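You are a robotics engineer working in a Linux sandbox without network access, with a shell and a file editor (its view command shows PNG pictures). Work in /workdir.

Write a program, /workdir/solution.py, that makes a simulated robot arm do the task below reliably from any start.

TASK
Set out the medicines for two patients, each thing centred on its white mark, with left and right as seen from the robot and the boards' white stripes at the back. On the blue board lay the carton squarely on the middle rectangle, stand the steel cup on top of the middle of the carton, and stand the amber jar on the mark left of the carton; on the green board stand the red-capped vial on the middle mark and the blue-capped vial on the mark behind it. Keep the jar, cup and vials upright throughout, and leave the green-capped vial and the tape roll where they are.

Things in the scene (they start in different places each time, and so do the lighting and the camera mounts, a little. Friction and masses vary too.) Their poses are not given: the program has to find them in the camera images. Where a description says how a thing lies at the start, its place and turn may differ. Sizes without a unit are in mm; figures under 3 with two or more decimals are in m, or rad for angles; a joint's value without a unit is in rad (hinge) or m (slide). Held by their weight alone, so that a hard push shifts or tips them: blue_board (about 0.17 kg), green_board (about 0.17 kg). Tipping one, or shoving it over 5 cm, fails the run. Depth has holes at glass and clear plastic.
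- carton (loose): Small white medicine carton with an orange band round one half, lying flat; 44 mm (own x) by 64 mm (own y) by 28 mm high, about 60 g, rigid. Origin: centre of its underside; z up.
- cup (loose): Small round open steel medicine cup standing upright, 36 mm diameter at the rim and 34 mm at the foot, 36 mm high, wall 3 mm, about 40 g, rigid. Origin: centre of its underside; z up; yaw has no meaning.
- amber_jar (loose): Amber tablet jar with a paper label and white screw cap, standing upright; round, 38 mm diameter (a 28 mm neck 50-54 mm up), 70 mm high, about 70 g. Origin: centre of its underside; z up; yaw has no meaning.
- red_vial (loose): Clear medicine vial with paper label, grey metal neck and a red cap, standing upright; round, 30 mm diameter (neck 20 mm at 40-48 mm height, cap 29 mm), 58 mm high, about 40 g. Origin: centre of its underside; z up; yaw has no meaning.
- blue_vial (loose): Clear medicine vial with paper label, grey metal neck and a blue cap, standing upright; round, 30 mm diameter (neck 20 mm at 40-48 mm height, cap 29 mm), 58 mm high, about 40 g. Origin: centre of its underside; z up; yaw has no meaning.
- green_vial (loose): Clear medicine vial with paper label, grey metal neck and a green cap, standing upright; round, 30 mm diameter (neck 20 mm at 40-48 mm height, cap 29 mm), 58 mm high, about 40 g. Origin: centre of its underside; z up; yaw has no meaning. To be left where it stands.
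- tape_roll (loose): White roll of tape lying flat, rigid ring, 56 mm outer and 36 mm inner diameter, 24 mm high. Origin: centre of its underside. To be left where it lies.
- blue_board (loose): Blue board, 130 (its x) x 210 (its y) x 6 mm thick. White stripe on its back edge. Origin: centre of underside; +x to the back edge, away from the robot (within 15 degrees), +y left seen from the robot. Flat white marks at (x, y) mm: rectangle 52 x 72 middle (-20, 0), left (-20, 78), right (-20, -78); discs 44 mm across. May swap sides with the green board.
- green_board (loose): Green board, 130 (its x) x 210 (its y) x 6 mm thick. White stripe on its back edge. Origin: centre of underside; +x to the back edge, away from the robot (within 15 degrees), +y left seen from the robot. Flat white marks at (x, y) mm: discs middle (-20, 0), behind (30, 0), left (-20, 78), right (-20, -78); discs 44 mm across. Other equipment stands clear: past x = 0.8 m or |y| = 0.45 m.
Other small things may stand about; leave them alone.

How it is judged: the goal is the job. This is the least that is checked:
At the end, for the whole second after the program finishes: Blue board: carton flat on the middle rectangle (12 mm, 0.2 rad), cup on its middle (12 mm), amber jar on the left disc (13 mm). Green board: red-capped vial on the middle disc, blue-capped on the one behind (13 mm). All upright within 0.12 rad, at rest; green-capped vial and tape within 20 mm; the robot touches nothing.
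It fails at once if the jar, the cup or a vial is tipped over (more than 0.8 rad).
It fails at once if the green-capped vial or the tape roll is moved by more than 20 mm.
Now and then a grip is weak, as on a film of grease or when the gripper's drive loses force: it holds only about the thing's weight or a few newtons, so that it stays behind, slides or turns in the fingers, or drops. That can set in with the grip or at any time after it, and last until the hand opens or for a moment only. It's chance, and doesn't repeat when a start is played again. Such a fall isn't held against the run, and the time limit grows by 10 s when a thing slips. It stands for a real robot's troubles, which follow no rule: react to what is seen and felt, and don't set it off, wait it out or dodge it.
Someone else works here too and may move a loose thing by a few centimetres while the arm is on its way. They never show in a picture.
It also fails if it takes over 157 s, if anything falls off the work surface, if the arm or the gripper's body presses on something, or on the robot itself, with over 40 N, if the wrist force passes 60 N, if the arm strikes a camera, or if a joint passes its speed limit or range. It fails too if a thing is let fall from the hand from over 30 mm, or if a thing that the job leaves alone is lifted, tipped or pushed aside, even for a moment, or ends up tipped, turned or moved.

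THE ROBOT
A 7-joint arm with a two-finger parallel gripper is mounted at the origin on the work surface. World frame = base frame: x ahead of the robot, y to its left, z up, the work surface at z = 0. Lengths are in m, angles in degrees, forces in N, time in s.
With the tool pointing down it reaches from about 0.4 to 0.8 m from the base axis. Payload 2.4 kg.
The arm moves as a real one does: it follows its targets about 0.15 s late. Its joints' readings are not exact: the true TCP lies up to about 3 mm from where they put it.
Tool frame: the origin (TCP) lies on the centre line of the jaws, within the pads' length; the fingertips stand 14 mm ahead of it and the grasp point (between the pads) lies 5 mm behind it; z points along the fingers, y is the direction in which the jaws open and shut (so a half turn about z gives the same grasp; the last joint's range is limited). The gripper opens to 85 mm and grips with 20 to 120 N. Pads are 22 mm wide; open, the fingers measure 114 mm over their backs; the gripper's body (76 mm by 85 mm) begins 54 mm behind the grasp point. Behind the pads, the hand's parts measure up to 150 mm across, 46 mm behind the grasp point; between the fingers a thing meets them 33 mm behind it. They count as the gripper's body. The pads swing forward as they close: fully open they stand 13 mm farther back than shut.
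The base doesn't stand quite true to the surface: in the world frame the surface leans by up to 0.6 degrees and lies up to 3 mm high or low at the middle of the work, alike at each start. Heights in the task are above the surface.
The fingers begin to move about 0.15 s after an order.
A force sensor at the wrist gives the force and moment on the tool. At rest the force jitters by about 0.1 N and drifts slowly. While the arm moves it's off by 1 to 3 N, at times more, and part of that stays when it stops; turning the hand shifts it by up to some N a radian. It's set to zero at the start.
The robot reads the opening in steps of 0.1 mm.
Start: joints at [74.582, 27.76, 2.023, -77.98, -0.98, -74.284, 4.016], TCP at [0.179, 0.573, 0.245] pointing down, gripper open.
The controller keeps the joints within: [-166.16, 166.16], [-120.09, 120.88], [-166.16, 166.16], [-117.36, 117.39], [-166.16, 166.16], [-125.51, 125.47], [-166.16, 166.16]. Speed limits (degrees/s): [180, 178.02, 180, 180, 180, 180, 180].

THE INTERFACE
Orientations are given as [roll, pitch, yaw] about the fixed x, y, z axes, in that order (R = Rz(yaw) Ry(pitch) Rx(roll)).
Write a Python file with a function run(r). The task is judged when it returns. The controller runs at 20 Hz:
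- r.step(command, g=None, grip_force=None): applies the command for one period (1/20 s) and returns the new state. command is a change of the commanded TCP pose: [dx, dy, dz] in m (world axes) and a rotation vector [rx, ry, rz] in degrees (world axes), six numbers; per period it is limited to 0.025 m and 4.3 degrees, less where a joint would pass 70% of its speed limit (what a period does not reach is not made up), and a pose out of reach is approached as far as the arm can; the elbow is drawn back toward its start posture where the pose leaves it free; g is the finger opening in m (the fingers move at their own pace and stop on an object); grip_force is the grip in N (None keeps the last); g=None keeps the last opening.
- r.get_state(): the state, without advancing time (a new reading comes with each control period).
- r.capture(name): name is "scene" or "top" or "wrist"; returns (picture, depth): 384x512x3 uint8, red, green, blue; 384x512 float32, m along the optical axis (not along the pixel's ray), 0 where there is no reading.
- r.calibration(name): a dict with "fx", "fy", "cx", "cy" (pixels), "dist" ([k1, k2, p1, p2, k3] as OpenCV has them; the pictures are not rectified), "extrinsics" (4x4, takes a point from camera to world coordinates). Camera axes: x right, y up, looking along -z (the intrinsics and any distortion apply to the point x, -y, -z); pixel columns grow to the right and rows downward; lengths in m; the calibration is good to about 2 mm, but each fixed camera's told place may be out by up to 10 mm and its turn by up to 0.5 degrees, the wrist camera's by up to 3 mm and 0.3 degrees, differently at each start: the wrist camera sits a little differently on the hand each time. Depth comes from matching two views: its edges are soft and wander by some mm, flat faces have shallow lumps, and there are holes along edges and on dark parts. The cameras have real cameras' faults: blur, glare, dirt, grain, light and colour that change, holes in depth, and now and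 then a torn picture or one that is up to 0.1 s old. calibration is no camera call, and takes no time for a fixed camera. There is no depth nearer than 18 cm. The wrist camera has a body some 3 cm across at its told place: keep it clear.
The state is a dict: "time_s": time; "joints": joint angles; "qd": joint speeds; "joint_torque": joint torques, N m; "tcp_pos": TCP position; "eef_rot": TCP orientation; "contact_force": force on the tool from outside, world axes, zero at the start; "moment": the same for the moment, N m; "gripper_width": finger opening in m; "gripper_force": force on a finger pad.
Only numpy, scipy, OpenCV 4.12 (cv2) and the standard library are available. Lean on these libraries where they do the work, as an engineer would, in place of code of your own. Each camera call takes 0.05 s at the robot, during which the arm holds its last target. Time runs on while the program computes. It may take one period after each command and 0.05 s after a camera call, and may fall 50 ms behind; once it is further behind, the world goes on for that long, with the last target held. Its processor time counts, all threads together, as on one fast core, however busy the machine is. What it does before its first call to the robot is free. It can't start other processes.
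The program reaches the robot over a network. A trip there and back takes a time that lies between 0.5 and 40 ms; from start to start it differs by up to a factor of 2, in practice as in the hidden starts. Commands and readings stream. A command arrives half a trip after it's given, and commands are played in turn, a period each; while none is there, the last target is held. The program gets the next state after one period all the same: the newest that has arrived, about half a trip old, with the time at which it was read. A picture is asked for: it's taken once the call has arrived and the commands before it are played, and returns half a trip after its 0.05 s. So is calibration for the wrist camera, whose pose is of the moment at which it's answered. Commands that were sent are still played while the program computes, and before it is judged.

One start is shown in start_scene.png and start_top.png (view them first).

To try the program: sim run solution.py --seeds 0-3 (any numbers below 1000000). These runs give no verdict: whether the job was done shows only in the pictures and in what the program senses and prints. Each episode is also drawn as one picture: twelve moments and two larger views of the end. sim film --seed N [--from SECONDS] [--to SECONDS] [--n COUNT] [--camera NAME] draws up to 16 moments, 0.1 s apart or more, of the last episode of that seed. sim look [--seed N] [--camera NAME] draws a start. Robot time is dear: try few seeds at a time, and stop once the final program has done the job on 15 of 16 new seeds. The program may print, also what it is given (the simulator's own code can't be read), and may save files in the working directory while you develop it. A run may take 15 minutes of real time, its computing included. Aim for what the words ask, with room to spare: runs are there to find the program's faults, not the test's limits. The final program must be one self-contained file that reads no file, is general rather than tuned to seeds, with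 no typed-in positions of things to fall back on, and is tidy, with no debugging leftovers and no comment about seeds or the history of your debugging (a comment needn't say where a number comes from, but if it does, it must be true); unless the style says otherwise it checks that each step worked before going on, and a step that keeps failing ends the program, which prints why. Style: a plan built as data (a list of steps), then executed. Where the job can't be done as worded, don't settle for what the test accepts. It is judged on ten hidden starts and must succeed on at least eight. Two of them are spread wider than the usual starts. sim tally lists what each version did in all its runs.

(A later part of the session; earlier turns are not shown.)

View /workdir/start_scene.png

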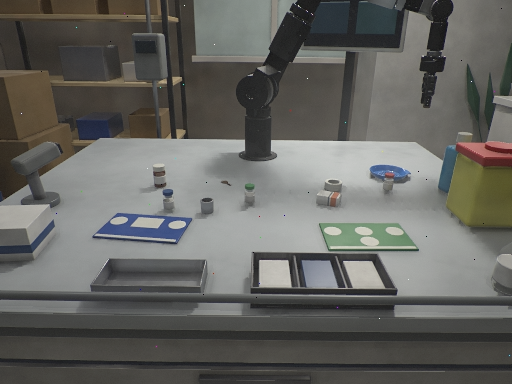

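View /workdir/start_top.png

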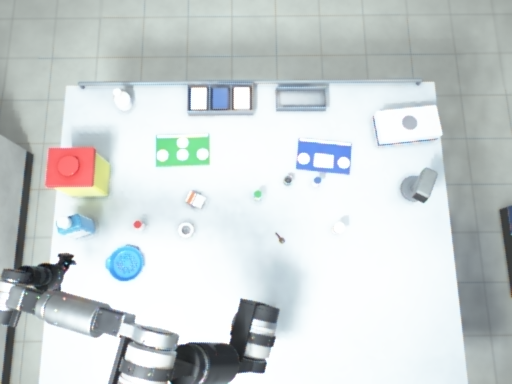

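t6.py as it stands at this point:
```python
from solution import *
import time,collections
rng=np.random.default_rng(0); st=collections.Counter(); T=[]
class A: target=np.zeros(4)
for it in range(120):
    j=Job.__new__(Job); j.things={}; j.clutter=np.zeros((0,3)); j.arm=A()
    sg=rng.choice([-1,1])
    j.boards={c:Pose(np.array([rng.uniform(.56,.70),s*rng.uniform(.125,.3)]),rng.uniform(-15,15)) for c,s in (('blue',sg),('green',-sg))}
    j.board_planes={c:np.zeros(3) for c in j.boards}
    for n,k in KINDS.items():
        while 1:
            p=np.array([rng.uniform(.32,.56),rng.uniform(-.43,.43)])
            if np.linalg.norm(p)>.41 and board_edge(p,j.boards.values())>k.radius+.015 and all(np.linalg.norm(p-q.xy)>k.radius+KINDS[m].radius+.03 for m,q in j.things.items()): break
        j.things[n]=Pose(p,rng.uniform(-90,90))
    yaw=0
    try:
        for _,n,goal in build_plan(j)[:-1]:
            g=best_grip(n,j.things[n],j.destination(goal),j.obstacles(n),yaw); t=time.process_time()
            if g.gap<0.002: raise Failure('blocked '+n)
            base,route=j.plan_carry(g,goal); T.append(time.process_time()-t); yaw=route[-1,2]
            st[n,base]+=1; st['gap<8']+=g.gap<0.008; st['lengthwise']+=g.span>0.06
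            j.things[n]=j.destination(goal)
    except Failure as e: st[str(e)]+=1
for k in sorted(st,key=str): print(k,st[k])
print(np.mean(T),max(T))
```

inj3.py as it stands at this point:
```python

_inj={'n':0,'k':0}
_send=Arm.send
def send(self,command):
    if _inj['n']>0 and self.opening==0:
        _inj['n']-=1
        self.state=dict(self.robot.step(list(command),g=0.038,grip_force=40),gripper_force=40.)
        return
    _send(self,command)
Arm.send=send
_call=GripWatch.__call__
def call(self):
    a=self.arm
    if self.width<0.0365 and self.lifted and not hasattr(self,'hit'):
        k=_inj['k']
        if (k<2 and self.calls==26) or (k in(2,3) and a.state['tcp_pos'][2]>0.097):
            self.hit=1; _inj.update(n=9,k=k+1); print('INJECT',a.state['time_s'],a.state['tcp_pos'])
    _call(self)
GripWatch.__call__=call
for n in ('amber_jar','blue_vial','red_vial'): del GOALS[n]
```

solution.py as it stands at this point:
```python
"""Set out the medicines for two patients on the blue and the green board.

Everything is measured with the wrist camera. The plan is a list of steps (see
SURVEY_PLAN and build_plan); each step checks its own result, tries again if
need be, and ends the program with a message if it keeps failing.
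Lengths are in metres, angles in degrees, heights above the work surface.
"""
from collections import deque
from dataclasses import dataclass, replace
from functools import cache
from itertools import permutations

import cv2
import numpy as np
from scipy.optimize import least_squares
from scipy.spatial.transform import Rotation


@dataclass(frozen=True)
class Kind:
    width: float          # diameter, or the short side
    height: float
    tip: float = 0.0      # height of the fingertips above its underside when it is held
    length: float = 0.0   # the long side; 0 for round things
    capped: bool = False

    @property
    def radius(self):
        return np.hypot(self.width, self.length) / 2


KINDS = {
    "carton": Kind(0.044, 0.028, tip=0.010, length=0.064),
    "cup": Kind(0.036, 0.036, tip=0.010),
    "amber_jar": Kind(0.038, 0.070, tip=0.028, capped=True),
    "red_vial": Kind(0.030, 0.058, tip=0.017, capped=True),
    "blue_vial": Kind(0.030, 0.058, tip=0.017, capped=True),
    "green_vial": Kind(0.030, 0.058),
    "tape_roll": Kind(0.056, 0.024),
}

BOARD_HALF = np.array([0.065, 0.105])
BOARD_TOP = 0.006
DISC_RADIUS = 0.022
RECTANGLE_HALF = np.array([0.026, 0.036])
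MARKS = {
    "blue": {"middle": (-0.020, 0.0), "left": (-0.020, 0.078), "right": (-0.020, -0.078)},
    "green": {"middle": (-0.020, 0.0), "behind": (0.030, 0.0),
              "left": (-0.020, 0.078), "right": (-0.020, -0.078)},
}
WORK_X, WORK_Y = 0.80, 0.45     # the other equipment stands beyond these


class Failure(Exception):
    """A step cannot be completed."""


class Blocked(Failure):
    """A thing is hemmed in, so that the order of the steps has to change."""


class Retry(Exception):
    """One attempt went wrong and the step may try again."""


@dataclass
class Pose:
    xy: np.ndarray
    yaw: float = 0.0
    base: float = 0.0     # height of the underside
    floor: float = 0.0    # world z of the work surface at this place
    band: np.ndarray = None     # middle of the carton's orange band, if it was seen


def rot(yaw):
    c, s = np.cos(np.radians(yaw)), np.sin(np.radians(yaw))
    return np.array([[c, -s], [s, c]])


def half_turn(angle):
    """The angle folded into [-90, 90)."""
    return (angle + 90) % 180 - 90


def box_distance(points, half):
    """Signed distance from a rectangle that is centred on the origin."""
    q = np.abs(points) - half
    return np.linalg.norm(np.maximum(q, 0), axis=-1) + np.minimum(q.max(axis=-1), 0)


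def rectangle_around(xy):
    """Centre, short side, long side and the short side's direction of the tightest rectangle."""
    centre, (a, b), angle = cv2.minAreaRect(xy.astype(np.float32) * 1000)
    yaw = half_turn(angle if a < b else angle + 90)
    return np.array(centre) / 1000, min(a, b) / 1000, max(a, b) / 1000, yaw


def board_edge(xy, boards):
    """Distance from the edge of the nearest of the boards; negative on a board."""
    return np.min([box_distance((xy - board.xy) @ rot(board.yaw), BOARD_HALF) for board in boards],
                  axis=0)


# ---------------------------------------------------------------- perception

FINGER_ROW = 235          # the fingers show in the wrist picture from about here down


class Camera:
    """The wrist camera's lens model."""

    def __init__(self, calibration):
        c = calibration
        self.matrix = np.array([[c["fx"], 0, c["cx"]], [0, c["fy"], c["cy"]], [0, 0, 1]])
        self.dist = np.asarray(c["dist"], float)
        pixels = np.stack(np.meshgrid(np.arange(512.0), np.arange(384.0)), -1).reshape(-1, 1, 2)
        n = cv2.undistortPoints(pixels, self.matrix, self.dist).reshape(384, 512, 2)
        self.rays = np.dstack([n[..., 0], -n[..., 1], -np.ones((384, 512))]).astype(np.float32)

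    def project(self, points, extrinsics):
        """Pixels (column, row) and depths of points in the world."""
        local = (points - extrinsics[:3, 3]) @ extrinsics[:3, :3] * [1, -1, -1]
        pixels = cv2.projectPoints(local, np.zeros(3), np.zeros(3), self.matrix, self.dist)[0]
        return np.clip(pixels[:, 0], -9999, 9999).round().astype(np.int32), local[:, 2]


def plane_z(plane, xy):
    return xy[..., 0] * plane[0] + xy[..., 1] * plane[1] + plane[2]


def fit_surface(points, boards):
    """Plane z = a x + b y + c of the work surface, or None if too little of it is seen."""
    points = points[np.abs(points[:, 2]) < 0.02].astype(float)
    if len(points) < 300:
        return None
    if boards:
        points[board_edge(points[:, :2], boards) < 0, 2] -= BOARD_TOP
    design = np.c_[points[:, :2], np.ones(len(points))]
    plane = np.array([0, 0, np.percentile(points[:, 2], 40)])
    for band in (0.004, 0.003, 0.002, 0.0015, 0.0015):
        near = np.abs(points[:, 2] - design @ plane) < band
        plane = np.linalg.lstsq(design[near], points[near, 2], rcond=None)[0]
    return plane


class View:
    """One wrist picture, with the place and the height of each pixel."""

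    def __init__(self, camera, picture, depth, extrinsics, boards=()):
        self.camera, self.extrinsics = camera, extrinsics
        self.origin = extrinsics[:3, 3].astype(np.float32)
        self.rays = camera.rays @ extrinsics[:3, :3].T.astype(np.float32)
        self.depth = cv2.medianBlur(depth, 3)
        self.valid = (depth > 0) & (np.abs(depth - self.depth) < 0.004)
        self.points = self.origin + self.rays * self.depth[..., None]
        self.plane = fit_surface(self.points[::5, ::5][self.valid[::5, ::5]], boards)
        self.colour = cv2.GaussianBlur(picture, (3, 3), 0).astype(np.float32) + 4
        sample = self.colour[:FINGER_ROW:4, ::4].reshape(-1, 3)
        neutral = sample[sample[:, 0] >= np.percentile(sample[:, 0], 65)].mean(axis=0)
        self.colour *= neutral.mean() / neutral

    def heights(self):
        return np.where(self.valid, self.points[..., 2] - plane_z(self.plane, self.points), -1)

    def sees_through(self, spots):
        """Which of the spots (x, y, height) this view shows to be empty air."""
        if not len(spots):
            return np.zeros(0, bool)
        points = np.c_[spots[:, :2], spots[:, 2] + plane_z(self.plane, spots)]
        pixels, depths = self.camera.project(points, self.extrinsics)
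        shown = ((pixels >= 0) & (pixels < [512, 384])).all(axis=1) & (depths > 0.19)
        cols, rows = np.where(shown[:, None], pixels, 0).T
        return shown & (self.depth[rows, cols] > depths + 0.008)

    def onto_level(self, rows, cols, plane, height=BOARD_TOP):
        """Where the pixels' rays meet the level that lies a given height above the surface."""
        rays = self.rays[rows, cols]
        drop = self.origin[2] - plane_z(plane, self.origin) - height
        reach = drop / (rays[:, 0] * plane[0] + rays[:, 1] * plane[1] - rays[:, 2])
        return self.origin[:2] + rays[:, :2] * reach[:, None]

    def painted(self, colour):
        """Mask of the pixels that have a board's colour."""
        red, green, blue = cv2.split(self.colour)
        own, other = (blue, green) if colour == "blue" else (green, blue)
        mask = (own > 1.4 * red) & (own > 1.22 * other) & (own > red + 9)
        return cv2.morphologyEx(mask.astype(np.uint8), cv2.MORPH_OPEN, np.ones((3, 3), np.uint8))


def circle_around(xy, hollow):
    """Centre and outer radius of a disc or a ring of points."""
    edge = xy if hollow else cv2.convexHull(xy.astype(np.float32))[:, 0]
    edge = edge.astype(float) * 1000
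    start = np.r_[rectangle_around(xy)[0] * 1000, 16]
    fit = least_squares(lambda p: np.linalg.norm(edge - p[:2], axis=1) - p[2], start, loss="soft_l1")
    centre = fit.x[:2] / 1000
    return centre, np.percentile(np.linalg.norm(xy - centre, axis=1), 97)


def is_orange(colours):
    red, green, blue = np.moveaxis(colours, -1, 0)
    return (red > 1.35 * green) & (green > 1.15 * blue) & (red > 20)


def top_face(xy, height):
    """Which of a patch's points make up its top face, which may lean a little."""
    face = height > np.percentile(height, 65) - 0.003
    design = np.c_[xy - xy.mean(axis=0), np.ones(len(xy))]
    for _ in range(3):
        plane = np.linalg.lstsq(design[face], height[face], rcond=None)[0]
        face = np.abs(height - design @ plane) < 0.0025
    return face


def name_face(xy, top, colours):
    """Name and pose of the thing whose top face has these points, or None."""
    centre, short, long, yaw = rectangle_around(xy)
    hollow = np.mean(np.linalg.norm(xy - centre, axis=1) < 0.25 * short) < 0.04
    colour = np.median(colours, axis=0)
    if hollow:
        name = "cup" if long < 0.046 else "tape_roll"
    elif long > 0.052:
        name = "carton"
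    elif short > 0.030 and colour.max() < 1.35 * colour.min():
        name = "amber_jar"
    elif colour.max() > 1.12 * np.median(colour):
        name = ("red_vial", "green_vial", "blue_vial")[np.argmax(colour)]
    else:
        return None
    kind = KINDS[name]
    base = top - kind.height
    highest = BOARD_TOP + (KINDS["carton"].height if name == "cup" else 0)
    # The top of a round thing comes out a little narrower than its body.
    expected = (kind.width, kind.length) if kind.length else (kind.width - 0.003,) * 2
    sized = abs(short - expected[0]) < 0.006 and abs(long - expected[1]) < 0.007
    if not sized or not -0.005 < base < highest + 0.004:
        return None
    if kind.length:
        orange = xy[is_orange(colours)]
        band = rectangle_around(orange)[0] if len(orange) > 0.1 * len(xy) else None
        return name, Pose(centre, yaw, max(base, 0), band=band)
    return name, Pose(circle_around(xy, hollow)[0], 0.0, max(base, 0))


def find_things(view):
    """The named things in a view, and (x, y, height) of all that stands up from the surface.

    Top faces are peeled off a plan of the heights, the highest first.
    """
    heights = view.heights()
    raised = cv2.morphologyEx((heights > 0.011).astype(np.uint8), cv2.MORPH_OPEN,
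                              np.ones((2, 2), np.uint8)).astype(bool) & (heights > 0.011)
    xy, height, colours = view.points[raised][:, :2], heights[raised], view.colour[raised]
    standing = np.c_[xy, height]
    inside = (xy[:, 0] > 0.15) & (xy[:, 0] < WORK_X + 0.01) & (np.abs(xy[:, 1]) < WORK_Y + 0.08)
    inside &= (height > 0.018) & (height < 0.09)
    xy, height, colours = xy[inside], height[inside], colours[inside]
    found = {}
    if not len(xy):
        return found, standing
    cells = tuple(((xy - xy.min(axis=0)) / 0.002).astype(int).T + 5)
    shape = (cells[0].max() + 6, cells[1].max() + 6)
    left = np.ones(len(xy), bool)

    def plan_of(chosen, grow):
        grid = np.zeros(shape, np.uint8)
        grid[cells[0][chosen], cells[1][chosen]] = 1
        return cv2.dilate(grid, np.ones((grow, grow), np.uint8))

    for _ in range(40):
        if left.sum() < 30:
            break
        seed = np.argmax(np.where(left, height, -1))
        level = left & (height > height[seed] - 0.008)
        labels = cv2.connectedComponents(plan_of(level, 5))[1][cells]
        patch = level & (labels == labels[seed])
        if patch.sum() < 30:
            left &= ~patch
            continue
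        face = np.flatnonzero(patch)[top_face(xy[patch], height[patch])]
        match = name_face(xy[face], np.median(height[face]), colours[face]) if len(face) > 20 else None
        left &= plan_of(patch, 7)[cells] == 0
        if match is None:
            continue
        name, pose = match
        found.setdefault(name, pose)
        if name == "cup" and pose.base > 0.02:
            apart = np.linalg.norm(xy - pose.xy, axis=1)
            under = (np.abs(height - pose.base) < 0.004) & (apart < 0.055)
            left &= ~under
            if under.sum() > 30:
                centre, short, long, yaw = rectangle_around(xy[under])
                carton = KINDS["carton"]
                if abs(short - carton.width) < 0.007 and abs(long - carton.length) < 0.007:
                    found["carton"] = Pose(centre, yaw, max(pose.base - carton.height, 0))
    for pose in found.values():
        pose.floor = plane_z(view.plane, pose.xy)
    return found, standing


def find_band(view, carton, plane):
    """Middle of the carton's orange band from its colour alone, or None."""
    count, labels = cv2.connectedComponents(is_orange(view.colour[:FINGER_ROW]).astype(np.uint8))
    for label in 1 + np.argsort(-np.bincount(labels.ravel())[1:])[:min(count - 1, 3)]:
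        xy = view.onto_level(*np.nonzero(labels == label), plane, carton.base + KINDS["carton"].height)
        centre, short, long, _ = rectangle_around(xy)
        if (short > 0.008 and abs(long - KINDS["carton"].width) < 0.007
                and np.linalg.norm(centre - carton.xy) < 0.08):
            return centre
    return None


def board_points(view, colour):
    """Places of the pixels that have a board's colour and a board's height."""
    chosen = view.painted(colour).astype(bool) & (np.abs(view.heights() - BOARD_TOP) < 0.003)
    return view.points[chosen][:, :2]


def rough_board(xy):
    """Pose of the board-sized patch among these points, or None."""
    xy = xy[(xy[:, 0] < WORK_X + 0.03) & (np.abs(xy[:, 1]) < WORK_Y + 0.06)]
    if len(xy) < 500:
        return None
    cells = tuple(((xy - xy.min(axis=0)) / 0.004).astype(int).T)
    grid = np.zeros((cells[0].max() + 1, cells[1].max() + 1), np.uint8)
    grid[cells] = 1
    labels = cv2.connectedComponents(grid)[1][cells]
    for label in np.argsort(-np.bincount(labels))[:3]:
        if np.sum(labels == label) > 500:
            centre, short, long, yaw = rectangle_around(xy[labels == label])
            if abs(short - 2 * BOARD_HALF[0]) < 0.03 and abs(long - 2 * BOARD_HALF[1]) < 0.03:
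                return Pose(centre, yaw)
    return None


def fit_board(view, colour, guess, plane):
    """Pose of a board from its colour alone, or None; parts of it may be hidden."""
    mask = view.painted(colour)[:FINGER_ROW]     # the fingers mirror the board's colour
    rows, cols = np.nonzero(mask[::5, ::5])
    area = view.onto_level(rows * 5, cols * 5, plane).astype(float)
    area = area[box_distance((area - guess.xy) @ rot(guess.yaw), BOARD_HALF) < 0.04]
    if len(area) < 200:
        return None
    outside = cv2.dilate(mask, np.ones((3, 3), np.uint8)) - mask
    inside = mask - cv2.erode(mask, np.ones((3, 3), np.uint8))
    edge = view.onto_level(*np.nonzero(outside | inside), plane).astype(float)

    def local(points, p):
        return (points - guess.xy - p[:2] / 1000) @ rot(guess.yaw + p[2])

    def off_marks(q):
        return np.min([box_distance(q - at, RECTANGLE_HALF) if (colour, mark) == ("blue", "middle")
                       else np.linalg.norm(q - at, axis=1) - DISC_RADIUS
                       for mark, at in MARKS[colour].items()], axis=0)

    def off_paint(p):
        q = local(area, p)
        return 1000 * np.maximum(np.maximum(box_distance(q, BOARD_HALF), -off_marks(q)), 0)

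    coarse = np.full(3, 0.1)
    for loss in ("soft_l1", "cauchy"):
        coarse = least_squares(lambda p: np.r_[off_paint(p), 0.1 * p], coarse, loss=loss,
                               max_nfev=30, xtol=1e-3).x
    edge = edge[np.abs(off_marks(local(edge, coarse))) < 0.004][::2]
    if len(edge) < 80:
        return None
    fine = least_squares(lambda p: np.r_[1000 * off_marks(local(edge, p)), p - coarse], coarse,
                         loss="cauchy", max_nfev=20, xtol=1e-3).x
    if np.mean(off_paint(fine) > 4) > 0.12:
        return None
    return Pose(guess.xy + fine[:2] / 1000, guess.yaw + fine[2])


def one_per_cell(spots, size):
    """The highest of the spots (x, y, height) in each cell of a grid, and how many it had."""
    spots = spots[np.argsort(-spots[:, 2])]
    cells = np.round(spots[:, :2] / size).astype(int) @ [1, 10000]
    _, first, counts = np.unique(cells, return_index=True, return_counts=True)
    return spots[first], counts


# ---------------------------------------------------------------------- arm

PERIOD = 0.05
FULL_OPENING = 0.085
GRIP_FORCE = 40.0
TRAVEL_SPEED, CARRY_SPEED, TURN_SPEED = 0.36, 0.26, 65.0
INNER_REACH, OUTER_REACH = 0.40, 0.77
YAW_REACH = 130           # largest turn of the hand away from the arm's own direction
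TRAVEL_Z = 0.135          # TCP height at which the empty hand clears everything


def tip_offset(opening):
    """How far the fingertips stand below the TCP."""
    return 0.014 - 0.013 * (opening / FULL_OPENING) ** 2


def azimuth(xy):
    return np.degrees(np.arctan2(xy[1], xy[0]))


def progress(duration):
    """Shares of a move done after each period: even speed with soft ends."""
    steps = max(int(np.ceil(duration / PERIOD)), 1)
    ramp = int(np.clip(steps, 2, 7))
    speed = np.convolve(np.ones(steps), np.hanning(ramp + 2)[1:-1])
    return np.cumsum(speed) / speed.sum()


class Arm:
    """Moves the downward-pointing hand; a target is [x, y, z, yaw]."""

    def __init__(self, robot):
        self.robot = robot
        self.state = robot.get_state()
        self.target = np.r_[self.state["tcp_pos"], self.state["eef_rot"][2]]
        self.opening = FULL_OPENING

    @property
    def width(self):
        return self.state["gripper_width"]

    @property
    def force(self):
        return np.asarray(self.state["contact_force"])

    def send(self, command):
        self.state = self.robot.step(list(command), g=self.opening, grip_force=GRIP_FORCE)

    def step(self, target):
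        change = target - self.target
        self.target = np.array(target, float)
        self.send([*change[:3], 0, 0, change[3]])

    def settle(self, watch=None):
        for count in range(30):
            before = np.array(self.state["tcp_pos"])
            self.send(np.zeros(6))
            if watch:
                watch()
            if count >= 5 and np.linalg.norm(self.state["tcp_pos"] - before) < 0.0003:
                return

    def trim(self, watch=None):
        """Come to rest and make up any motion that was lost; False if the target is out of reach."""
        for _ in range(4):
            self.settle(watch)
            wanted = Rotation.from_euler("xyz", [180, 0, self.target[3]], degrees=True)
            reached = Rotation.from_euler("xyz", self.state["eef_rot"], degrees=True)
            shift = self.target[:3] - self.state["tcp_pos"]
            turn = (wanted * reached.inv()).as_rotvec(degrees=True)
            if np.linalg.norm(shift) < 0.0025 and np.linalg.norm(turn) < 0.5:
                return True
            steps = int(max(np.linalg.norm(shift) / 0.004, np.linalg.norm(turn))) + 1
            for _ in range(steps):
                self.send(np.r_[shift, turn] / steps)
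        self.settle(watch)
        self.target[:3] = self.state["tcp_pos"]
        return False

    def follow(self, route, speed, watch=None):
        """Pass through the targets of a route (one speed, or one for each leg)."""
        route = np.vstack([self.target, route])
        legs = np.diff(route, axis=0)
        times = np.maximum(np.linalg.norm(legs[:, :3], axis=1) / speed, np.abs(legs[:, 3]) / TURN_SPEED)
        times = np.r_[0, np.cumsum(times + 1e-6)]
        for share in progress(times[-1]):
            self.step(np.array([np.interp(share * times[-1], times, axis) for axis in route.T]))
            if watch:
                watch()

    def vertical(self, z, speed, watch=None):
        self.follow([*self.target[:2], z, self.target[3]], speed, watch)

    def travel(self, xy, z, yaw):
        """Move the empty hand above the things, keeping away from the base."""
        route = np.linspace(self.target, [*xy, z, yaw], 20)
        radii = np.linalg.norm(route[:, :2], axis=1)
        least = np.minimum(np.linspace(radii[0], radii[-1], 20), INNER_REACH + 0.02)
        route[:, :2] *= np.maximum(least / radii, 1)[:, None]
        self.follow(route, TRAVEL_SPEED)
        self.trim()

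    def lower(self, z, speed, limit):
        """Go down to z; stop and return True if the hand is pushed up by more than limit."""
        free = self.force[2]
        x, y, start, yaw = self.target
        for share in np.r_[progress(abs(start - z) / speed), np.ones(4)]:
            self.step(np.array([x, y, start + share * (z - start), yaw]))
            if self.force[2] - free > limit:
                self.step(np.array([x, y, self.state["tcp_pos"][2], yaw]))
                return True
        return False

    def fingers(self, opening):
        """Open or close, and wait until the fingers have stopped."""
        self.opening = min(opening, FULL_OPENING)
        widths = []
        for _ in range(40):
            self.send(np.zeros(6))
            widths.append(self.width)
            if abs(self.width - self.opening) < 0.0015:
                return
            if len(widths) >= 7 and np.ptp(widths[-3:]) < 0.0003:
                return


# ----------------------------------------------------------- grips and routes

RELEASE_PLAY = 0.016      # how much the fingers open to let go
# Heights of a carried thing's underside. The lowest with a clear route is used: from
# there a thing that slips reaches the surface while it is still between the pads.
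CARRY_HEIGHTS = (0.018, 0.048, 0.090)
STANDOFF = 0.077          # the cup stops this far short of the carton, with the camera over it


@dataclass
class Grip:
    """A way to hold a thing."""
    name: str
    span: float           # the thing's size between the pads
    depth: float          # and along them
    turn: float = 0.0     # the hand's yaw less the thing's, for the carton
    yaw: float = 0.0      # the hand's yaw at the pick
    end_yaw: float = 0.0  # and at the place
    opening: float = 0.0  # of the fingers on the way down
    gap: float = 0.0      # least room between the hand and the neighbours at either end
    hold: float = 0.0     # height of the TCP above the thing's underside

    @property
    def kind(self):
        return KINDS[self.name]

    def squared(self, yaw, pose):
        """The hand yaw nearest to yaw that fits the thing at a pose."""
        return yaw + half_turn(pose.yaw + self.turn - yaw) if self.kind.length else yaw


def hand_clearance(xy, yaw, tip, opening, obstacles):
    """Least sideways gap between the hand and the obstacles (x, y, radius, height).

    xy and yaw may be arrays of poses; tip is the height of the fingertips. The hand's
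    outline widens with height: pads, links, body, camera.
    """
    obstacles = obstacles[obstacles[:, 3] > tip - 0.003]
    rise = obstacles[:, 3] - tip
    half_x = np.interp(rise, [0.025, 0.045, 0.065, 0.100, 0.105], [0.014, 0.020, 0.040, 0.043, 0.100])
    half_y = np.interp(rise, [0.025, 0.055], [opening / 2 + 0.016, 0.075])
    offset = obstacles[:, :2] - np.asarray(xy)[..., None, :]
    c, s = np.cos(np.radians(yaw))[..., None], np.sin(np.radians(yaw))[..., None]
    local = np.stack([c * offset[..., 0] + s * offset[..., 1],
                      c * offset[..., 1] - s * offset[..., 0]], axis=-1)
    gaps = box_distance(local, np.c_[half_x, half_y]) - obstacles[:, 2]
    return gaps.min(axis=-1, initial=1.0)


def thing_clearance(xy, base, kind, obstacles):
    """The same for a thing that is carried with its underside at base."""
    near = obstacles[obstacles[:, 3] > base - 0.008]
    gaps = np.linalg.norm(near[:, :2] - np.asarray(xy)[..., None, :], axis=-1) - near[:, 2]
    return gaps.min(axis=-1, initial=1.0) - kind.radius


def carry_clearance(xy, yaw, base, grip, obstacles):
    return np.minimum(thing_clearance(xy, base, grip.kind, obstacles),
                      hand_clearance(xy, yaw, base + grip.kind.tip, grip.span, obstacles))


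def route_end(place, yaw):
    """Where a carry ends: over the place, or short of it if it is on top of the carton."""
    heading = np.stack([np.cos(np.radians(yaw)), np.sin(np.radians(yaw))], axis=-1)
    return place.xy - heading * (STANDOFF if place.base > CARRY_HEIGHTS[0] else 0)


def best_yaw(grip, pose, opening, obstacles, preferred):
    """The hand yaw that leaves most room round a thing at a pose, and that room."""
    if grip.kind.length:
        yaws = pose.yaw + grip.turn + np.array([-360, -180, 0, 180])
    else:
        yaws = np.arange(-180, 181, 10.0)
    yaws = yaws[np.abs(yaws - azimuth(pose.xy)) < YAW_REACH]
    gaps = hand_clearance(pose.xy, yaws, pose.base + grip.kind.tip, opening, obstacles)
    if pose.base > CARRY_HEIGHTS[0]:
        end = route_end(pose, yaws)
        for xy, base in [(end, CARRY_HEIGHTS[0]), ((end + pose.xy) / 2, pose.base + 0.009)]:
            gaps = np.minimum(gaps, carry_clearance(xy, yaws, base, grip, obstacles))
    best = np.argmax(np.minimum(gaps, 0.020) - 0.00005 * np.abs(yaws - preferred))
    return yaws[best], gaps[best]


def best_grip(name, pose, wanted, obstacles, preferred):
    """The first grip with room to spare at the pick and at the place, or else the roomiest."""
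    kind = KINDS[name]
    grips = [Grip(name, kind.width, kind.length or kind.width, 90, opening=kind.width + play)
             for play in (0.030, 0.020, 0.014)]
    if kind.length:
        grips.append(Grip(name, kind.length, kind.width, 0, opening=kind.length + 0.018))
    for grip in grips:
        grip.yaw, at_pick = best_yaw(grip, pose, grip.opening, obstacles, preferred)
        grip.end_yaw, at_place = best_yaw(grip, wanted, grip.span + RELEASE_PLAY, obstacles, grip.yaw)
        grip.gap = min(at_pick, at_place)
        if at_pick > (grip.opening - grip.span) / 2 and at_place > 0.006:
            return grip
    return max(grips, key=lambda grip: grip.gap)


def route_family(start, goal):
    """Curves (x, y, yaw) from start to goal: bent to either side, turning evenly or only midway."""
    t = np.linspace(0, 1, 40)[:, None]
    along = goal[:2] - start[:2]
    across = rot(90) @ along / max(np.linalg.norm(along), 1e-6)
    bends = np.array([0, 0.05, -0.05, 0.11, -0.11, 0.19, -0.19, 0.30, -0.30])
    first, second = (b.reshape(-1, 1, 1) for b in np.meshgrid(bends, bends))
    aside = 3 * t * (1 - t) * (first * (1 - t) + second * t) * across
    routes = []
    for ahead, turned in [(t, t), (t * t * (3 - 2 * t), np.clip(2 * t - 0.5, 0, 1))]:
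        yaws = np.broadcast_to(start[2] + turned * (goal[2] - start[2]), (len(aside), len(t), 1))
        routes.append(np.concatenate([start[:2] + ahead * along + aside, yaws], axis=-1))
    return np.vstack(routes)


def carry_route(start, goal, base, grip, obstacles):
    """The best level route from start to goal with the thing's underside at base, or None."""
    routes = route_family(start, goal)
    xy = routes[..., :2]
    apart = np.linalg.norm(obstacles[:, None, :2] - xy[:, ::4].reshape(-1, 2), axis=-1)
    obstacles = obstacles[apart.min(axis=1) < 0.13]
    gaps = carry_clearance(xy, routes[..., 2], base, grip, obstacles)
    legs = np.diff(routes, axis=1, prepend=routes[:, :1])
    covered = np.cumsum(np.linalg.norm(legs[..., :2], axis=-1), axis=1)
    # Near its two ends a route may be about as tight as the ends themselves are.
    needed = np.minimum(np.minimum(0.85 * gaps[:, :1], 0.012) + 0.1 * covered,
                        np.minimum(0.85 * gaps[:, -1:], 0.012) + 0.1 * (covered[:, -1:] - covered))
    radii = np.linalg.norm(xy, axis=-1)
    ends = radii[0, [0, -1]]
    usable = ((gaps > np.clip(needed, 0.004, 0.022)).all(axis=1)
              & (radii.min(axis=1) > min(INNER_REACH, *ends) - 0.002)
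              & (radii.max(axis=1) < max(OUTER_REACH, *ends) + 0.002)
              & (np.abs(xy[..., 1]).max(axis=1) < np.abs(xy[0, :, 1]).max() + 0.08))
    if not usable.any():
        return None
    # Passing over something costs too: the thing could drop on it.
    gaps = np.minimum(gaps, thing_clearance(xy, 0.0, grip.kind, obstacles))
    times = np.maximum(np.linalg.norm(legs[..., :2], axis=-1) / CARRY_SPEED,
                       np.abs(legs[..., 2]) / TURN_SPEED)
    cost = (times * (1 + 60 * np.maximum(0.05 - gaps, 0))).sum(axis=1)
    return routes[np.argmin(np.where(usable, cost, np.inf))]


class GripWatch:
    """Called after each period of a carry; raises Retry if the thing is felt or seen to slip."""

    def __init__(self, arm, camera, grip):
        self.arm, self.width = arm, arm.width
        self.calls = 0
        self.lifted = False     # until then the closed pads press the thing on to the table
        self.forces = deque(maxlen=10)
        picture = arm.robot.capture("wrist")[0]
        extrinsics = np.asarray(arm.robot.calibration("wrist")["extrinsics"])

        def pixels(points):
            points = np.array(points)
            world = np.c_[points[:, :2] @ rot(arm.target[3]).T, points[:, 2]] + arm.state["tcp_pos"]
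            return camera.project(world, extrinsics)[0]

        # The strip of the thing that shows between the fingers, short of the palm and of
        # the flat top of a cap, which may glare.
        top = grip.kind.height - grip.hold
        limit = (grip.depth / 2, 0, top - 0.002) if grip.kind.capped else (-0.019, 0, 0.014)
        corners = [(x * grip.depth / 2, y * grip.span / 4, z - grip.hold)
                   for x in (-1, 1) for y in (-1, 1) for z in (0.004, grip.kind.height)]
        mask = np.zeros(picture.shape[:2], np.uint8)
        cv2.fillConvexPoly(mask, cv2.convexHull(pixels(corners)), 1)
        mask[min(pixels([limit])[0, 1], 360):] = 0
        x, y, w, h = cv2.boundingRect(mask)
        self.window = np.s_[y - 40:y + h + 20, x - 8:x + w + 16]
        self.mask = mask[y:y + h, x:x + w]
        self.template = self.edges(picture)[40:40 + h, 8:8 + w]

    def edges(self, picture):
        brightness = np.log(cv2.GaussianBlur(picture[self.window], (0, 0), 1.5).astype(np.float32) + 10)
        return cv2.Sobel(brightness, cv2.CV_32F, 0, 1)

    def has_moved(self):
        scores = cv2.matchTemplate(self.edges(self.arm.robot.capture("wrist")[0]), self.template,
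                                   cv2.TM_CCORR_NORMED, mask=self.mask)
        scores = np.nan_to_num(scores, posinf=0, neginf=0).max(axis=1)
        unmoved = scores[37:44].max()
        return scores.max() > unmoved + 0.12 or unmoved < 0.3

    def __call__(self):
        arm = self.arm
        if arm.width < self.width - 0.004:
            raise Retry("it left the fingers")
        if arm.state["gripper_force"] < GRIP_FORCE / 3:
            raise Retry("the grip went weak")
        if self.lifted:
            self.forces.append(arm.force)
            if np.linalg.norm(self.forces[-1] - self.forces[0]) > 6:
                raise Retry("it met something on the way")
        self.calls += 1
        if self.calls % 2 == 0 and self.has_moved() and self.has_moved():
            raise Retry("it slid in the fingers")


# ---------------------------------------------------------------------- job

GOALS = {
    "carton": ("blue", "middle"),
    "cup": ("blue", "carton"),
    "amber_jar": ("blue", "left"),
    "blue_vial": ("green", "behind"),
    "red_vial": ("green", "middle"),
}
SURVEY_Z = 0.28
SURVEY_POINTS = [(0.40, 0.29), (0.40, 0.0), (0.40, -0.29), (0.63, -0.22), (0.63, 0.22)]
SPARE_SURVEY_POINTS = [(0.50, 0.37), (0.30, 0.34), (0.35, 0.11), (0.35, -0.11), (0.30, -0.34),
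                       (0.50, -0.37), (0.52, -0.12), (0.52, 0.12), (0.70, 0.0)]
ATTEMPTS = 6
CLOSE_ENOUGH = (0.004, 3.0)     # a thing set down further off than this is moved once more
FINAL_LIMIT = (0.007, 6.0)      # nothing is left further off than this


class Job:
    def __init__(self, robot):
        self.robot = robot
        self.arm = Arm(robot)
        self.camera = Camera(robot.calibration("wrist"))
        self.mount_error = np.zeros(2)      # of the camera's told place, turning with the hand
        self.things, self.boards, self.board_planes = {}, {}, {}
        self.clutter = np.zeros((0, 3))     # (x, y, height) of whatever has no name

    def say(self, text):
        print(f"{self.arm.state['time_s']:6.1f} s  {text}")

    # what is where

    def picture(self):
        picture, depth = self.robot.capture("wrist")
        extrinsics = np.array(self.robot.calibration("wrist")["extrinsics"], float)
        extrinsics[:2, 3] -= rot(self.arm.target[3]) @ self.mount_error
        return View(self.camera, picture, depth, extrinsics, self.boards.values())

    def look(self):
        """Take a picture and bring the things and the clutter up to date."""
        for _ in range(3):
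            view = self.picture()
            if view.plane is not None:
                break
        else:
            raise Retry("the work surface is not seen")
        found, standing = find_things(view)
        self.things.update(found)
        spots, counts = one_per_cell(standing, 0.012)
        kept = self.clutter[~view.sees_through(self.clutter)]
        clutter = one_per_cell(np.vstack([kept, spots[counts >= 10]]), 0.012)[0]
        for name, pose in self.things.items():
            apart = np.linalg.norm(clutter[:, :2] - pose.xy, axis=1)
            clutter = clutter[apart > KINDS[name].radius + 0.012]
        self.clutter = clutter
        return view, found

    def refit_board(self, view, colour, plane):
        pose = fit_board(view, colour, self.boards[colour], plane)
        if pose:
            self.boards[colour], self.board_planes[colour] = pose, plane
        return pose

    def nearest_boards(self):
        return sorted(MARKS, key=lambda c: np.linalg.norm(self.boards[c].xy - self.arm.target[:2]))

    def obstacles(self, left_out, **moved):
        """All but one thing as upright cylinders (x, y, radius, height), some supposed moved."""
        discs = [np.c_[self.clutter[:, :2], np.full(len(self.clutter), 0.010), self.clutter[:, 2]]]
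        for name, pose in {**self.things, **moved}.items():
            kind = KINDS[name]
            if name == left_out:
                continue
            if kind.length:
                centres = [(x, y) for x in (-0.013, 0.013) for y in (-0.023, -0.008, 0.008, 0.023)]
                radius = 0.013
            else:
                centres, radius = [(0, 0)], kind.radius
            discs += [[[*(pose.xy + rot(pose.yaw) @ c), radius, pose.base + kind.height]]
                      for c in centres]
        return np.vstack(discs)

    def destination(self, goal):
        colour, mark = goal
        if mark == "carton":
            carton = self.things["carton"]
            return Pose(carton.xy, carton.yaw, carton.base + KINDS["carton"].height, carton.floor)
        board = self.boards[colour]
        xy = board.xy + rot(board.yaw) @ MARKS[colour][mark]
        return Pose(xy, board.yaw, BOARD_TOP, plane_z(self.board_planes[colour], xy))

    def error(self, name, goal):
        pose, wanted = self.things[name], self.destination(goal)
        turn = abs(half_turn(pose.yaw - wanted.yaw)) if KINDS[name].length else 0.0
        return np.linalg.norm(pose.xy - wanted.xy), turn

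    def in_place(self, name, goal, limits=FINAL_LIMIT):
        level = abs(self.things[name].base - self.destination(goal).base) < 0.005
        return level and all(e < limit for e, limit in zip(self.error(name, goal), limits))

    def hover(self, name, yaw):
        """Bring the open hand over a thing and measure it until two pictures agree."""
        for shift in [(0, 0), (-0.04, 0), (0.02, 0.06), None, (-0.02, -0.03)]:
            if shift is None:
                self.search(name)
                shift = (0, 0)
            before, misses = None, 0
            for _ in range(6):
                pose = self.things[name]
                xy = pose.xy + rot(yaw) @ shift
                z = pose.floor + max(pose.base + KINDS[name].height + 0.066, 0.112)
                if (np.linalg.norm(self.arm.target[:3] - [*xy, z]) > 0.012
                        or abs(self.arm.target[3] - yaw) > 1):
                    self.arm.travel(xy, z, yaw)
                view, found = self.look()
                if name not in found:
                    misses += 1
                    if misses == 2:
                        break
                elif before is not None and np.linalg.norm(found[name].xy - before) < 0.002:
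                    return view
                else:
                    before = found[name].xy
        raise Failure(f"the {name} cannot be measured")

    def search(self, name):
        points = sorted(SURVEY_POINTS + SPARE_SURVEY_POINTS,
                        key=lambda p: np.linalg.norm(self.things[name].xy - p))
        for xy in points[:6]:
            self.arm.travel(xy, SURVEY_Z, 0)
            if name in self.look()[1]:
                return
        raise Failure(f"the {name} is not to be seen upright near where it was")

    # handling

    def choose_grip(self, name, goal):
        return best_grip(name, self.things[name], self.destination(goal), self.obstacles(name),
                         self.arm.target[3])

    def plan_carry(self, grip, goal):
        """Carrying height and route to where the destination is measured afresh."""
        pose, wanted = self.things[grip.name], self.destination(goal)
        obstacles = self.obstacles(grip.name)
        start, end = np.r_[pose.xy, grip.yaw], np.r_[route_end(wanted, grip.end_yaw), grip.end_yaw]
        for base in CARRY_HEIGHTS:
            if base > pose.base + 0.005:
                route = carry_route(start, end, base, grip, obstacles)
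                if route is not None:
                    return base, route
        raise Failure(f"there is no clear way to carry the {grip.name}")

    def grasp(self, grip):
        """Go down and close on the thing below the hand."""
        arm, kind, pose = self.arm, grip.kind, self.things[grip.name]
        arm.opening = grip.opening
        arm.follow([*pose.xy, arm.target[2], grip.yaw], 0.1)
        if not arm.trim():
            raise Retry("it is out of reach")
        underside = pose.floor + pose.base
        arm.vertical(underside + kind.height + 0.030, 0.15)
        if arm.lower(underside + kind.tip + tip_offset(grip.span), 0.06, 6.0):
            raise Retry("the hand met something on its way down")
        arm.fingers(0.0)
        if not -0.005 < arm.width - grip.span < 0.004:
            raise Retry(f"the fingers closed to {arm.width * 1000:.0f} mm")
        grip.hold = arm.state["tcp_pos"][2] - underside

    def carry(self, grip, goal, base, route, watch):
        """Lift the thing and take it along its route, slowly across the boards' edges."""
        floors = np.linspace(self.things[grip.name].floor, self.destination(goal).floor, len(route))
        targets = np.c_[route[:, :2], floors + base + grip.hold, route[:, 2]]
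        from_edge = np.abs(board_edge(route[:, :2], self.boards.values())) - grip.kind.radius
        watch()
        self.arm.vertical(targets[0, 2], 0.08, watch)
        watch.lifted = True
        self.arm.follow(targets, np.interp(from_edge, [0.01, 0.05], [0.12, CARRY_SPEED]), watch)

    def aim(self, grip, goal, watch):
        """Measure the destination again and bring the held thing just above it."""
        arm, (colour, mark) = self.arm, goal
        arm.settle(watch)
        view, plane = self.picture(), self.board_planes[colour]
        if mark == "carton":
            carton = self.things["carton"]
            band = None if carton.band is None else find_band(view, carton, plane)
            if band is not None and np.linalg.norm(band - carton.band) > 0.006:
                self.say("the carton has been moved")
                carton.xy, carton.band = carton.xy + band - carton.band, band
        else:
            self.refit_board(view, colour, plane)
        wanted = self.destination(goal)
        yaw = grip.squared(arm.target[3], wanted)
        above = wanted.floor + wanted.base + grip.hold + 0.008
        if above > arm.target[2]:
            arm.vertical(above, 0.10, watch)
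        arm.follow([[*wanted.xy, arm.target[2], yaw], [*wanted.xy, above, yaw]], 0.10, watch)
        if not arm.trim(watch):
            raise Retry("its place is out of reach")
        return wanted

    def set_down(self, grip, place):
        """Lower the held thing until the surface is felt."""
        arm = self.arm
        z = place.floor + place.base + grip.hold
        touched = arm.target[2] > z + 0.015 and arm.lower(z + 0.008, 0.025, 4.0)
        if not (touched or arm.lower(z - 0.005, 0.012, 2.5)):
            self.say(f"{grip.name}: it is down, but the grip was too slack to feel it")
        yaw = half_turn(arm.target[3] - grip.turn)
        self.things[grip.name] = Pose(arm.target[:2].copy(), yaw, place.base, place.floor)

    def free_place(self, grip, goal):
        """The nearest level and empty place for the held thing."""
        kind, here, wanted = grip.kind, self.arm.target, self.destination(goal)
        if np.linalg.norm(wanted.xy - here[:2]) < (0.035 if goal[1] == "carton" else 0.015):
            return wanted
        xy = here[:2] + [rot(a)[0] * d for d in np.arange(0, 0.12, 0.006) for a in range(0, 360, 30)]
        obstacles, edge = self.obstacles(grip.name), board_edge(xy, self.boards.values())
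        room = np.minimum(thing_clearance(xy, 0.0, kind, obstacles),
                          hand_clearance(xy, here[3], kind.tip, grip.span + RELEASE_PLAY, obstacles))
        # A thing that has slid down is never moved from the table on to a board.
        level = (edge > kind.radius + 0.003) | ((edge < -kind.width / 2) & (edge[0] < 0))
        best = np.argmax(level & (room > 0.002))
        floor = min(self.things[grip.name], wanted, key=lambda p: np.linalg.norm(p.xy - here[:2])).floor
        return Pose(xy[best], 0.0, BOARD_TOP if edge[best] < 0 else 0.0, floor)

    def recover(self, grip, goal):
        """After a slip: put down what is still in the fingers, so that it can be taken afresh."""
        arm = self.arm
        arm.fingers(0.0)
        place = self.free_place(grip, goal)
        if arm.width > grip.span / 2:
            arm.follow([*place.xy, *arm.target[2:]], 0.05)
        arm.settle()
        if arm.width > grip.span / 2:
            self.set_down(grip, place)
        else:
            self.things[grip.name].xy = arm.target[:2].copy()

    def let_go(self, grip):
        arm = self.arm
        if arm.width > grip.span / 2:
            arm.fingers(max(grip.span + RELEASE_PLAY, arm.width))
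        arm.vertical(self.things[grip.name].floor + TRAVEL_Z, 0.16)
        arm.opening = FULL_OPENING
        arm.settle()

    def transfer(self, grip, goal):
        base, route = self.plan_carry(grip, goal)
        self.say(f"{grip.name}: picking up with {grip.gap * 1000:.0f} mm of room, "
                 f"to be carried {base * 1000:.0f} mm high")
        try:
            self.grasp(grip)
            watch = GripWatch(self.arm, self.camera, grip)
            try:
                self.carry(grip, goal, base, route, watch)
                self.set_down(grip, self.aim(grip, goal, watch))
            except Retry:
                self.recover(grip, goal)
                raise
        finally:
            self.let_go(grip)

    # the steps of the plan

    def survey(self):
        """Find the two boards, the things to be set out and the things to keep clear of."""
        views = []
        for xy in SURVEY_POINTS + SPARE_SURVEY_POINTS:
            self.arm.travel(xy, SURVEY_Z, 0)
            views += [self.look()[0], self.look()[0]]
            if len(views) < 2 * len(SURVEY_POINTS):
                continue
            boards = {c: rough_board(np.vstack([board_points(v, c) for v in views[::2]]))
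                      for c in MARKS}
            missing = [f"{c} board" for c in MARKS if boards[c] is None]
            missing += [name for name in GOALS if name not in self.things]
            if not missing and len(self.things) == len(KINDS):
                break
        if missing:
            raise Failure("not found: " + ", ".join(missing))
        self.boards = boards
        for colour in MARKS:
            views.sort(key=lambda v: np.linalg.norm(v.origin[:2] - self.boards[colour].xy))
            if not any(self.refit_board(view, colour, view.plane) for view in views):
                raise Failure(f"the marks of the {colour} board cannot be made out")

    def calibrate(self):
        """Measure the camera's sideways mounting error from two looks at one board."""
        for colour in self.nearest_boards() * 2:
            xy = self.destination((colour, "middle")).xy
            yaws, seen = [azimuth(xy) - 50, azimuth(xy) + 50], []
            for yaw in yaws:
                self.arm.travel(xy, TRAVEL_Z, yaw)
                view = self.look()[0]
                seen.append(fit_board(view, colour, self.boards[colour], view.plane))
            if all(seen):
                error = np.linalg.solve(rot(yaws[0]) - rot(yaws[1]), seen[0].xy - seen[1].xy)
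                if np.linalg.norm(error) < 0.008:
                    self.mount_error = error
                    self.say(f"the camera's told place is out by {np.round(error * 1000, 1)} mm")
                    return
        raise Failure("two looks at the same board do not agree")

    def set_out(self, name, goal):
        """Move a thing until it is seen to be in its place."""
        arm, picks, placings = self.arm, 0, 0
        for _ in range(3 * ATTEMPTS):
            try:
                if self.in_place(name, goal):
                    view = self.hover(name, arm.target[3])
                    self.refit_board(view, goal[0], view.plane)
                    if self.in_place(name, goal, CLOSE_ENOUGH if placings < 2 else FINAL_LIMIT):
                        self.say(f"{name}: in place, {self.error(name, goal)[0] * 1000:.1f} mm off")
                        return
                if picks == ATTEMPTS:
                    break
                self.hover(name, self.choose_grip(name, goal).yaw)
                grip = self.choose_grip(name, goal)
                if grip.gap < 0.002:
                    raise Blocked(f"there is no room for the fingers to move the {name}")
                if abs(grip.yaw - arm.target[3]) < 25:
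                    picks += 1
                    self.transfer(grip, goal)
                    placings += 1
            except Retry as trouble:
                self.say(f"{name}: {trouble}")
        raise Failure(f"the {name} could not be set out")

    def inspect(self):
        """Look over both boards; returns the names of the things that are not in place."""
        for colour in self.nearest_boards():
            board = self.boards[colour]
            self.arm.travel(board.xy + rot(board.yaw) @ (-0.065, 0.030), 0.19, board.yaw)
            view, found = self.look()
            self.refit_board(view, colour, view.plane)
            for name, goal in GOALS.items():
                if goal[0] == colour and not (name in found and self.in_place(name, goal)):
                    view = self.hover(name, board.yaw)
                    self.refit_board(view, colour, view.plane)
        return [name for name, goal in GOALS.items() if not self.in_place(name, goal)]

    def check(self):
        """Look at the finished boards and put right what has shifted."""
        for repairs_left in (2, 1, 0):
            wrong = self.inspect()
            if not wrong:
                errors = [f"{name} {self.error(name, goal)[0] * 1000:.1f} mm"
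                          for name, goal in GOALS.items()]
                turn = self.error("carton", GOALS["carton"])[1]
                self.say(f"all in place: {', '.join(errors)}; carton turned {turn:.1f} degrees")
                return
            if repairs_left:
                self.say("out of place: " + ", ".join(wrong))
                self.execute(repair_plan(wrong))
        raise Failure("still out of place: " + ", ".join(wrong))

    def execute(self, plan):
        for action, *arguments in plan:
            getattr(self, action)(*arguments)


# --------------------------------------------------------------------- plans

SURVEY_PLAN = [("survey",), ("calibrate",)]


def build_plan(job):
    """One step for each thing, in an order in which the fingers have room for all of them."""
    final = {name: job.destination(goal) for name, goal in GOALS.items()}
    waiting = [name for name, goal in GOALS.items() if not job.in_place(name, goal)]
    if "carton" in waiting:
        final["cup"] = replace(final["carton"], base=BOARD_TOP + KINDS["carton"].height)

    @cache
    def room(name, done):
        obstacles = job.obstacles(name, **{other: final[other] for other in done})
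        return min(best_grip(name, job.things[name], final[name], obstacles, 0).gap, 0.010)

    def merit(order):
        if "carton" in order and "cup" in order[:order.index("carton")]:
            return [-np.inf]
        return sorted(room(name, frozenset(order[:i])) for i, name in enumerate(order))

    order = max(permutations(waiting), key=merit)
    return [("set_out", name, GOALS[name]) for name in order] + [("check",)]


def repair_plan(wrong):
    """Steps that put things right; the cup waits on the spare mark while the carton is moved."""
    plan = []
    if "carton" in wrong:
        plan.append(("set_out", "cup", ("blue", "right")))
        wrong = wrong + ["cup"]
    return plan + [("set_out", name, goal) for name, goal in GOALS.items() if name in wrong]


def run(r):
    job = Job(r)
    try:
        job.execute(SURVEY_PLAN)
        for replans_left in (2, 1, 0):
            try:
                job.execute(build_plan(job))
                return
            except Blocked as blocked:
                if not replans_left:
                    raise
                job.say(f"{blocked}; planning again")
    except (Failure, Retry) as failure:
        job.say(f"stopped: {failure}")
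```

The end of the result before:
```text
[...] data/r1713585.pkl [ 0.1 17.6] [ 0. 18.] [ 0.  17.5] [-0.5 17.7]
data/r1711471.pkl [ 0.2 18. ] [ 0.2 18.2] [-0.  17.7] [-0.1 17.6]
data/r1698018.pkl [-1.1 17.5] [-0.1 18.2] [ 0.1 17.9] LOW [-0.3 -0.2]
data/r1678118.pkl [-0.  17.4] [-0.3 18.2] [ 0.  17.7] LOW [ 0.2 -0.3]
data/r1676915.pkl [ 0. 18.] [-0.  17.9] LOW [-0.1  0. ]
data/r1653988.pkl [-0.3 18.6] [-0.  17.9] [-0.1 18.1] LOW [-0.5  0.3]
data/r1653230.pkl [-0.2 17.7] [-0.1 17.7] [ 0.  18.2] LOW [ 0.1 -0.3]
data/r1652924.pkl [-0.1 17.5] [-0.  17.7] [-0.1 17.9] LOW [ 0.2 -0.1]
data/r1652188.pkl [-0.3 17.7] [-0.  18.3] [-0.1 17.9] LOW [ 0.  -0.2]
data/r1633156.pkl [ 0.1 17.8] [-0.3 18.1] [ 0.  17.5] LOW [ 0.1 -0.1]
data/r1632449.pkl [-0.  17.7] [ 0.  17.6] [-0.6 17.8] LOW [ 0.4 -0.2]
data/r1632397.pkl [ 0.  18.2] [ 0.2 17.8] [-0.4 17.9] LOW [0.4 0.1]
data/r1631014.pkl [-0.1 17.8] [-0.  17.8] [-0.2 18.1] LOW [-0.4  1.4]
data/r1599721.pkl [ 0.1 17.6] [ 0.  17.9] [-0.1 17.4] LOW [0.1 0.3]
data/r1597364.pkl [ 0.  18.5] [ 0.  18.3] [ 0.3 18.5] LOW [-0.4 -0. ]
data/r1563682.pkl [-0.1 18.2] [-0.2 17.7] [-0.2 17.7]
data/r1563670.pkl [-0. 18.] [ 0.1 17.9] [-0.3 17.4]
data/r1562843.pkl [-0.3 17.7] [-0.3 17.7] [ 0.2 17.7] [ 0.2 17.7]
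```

```bash
cd /workdir; python3 - <<'E'
s=open('part2.py').read()
s=s.replace('''def best_yaw(grip, pose, opening, obstacles, preferred):
    """The hand yaw that leaves most room round a thing at a pose, and that room."""''','''def roomy_yaws(grip, pose, opening, obstacles, preferred):
    """A few different hand yaws with room round a thing at a pose, best first, and its room."""''')
s=s.replace('''    best = np.argmax(np.minimum(gaps, 0.020) - 0.00005 * np.abs(yaws - preferred))
    return yaws[best], gaps[best]
''','''    ranks = np.argsort(0.00005 * np.abs(yaws - preferred) - np.minimum(gaps, 0.022))
    chosen = []
    for i in ranks:
        if gaps[i] >= min(gaps[ranks[0]], 0.012) and all(abs(yaws[i] - yaw) > 35 for yaw in chosen):
            chosen.append(yaws[i])
    return chosen, gaps[ranks[0]]
''')
s=s.replace('''        grip.yaw, at_pick = best_yaw(grip, pose, grip.opening, obstacles, preferred)
        grip.end_yaw, at_place = best_yaw(grip, wanted, grip.span + RELEASE_PLAY, obstacles, grip.yaw)
''','''        (grip.yaw, *_), at_pick = roomy_yaws(grip, pose, grip.opening, obstacles, preferred)
        grip.end_yaws, at_place = roomy_yaws(grip, wanted, grip.span + RELEASE_PLAY, obstacles,
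                                             grip.yaw)
''')
s=s.replace("    end_yaw: float = 0.0  # and at the place","    end_yaws: tuple = ()  # the yaws it may have at the place")
s=s.replace('''"""The best level route from start to goal with the thing's underside at base, or None."""''','''"""Cost and course of the best level route with the thing's underside at base."""''')
s=s.replace('''    if not usable.any():
        return None
''','')
s=s.replace('''    cost = (times * (1 + 60 * np.maximum(0.05 - gaps, 0))).sum(axis=1)
    return routes[np.argmin(np.where(usable, cost, np.inf))]
''','''    costs = np.where(usable, (times * (1 + 60 * np.maximum(0.05 - gaps, 0))).sum(axis=1), np.inf)
    return costs.min(), routes[np.argmin(costs)]
''')
a=s.index("        start, end = np.r_[pose.xy, grip.yaw]"); b=s.index('        raise Failure(f"there is no clear way')
s=s[:a]+'''        start = np.r_[pose.xy, grip.yaw]
        ends = [np.r_[route_end(wanted, yaw), yaw] for yaw in grip.end_yaws]
        for base in CARRY_HEIGHTS:
            if base > pose.base + 0.005:
                cost, route = min((carry_route(start, end, base, grip, obstacles) for end in ends),
                                  key=lambda option: option[0])
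                if np.isfinite(cost):
                    return base, route
'''+s[b:]
open('part2.py','w').write(s)
E
cat part1.py part2.py > solution.py; python3 t6.py
sed -i "s/(k in(2,3) and a.state\['tcp_pos'\]\[2\]>0.097)/(k==2 and self.calls==20)/; s/(k<2 and self.calls==26)/(k<2 and self.calls==24)/" inj3.py; cat solution.py inj3.py rec.py > dev_inj3.py; sim run dev_inj3.py --seeds 10,15
```

```text
('amber_jar', 0.018) 105
('amber_jar', 0.048) 14
('amber_jar', 0.09) 1
('blue_vial', 0.018) 118
('blue_vial', 0.048) 1
('blue_vial', 0.09) 1
('carton', 0.018) 111
('carton', 0.048) 8
('carton', 0.09) 1
('cup', 0.018) 120
('red_vial', 0.018) 120
gap<8 0
lengthwise 8
0.04043949465333334 0.19358690299999992
seed 10: ran (82.88 s, 1.27 s of it while the program computed)
  peaks (forces smoothed over 0.04 s; joint_speed as a share of its limit): {'wrist_N': 40.24, 'joint_speed': 0.33}
  printed:
      12.4 s  the camera's told place is out by [-1.3  1.6] mm
      13.5 s  carton: picking up with 70 mm of room, to be carried 18 mm high
      27.6 s  carton: in place, 1.7 mm off
      30.2 s  cup: picking up with 22 mm of room, to be carried 18 mm high
      36.1 s  cup: it is down, but the grip was too slack to feel it
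      37.7 s  cup: the grip went weak
      38.3 s  cup: picking up with 22 mm of room, to be carried 18 mm high
    INJECT 43.5417 [0.39171376 0.22422645 0.04233869]
      46.6 s  cup: it slid in the fingers
      47.2 s  cup: picking up with 30 mm of room, to be carried 18 mm high
    INJECT 52.4917 [0.5390381  0.14512234 0.04203583]
      55.4 s  cup: it slid in the fingers
      56.0 s  cup: picking up with 31 mm of room, to be carried 18 mm high
    INJECT 60.875 [0.57078559 0.03381034 0.04128026]
      63.8 s  cup: it slid in the fingers
      64.3 s  cup: picking up with 24 mm of room, to be carried 18 mm high
      76.6 s  cup: in place, 0.8 mm off
      81.2 s  all in place: carton 0.6 mm, cup 0.9 mm; carton turned 1.3 degrees
    /workdir/data/r1739201.pkl
seed 15: ran (88.39 s, 2.62 s of it while the program computed)
  peaks (forces smoothed over 0.04 s; joint_speed as a share of its limit): {'wrist_N': 12.69, 'joint_speed': 0.32}
  printed:
      12.8 s  the camera's told place is out by [0.2 2.3] mm
      14.9 s  carton: picking up with 31 mm of room, to be carried 18 mm high
      26.9 s  carton: in place, 1.5 mm off
      29.8 s  cup: picking up with 24 mm of room, to be carried 18 mm high
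    INJECT 35.7917 [0.58849836 0.34847586 0.04420936]
      39.4 s  cup: it slid in the fingers
      39.9 s  cup: picking up with 23 mm of room, to be carried 18 mm high
    INJECT 45.6417 [0.62399362 0.28620875 0.04356719]
      48.6 s  cup: it slid in the fingers
      49.2 s  cup: picking up with 23 mm of room, to be carried 18 mm high
    INJECT 54.425 [0.6713472  0.17412581 0.04359614]
      57.4 s  cup: it slid in the fingers
      58.0 s  cup: picking up with 23 mm of room, to be carried 18 mm high
      69.4 s  cup: it slid in the fingers
      69.9 s  cup: picking up with 22 mm of room, to be carried 18 mm high
      82.2 s  cup: in place, 0.3 mm off
      86.6 s  all in place: carton 0.3 mm, cup 1.8 mm; carton turned 0.4 degrees
    /workdir/data/r1738498.pkl
seed 10 drawn, picture: /workdir/pics/film_32_10.png
seed 15 drawn, picture: /workdir/pics/film_32_15.png
2 run
```

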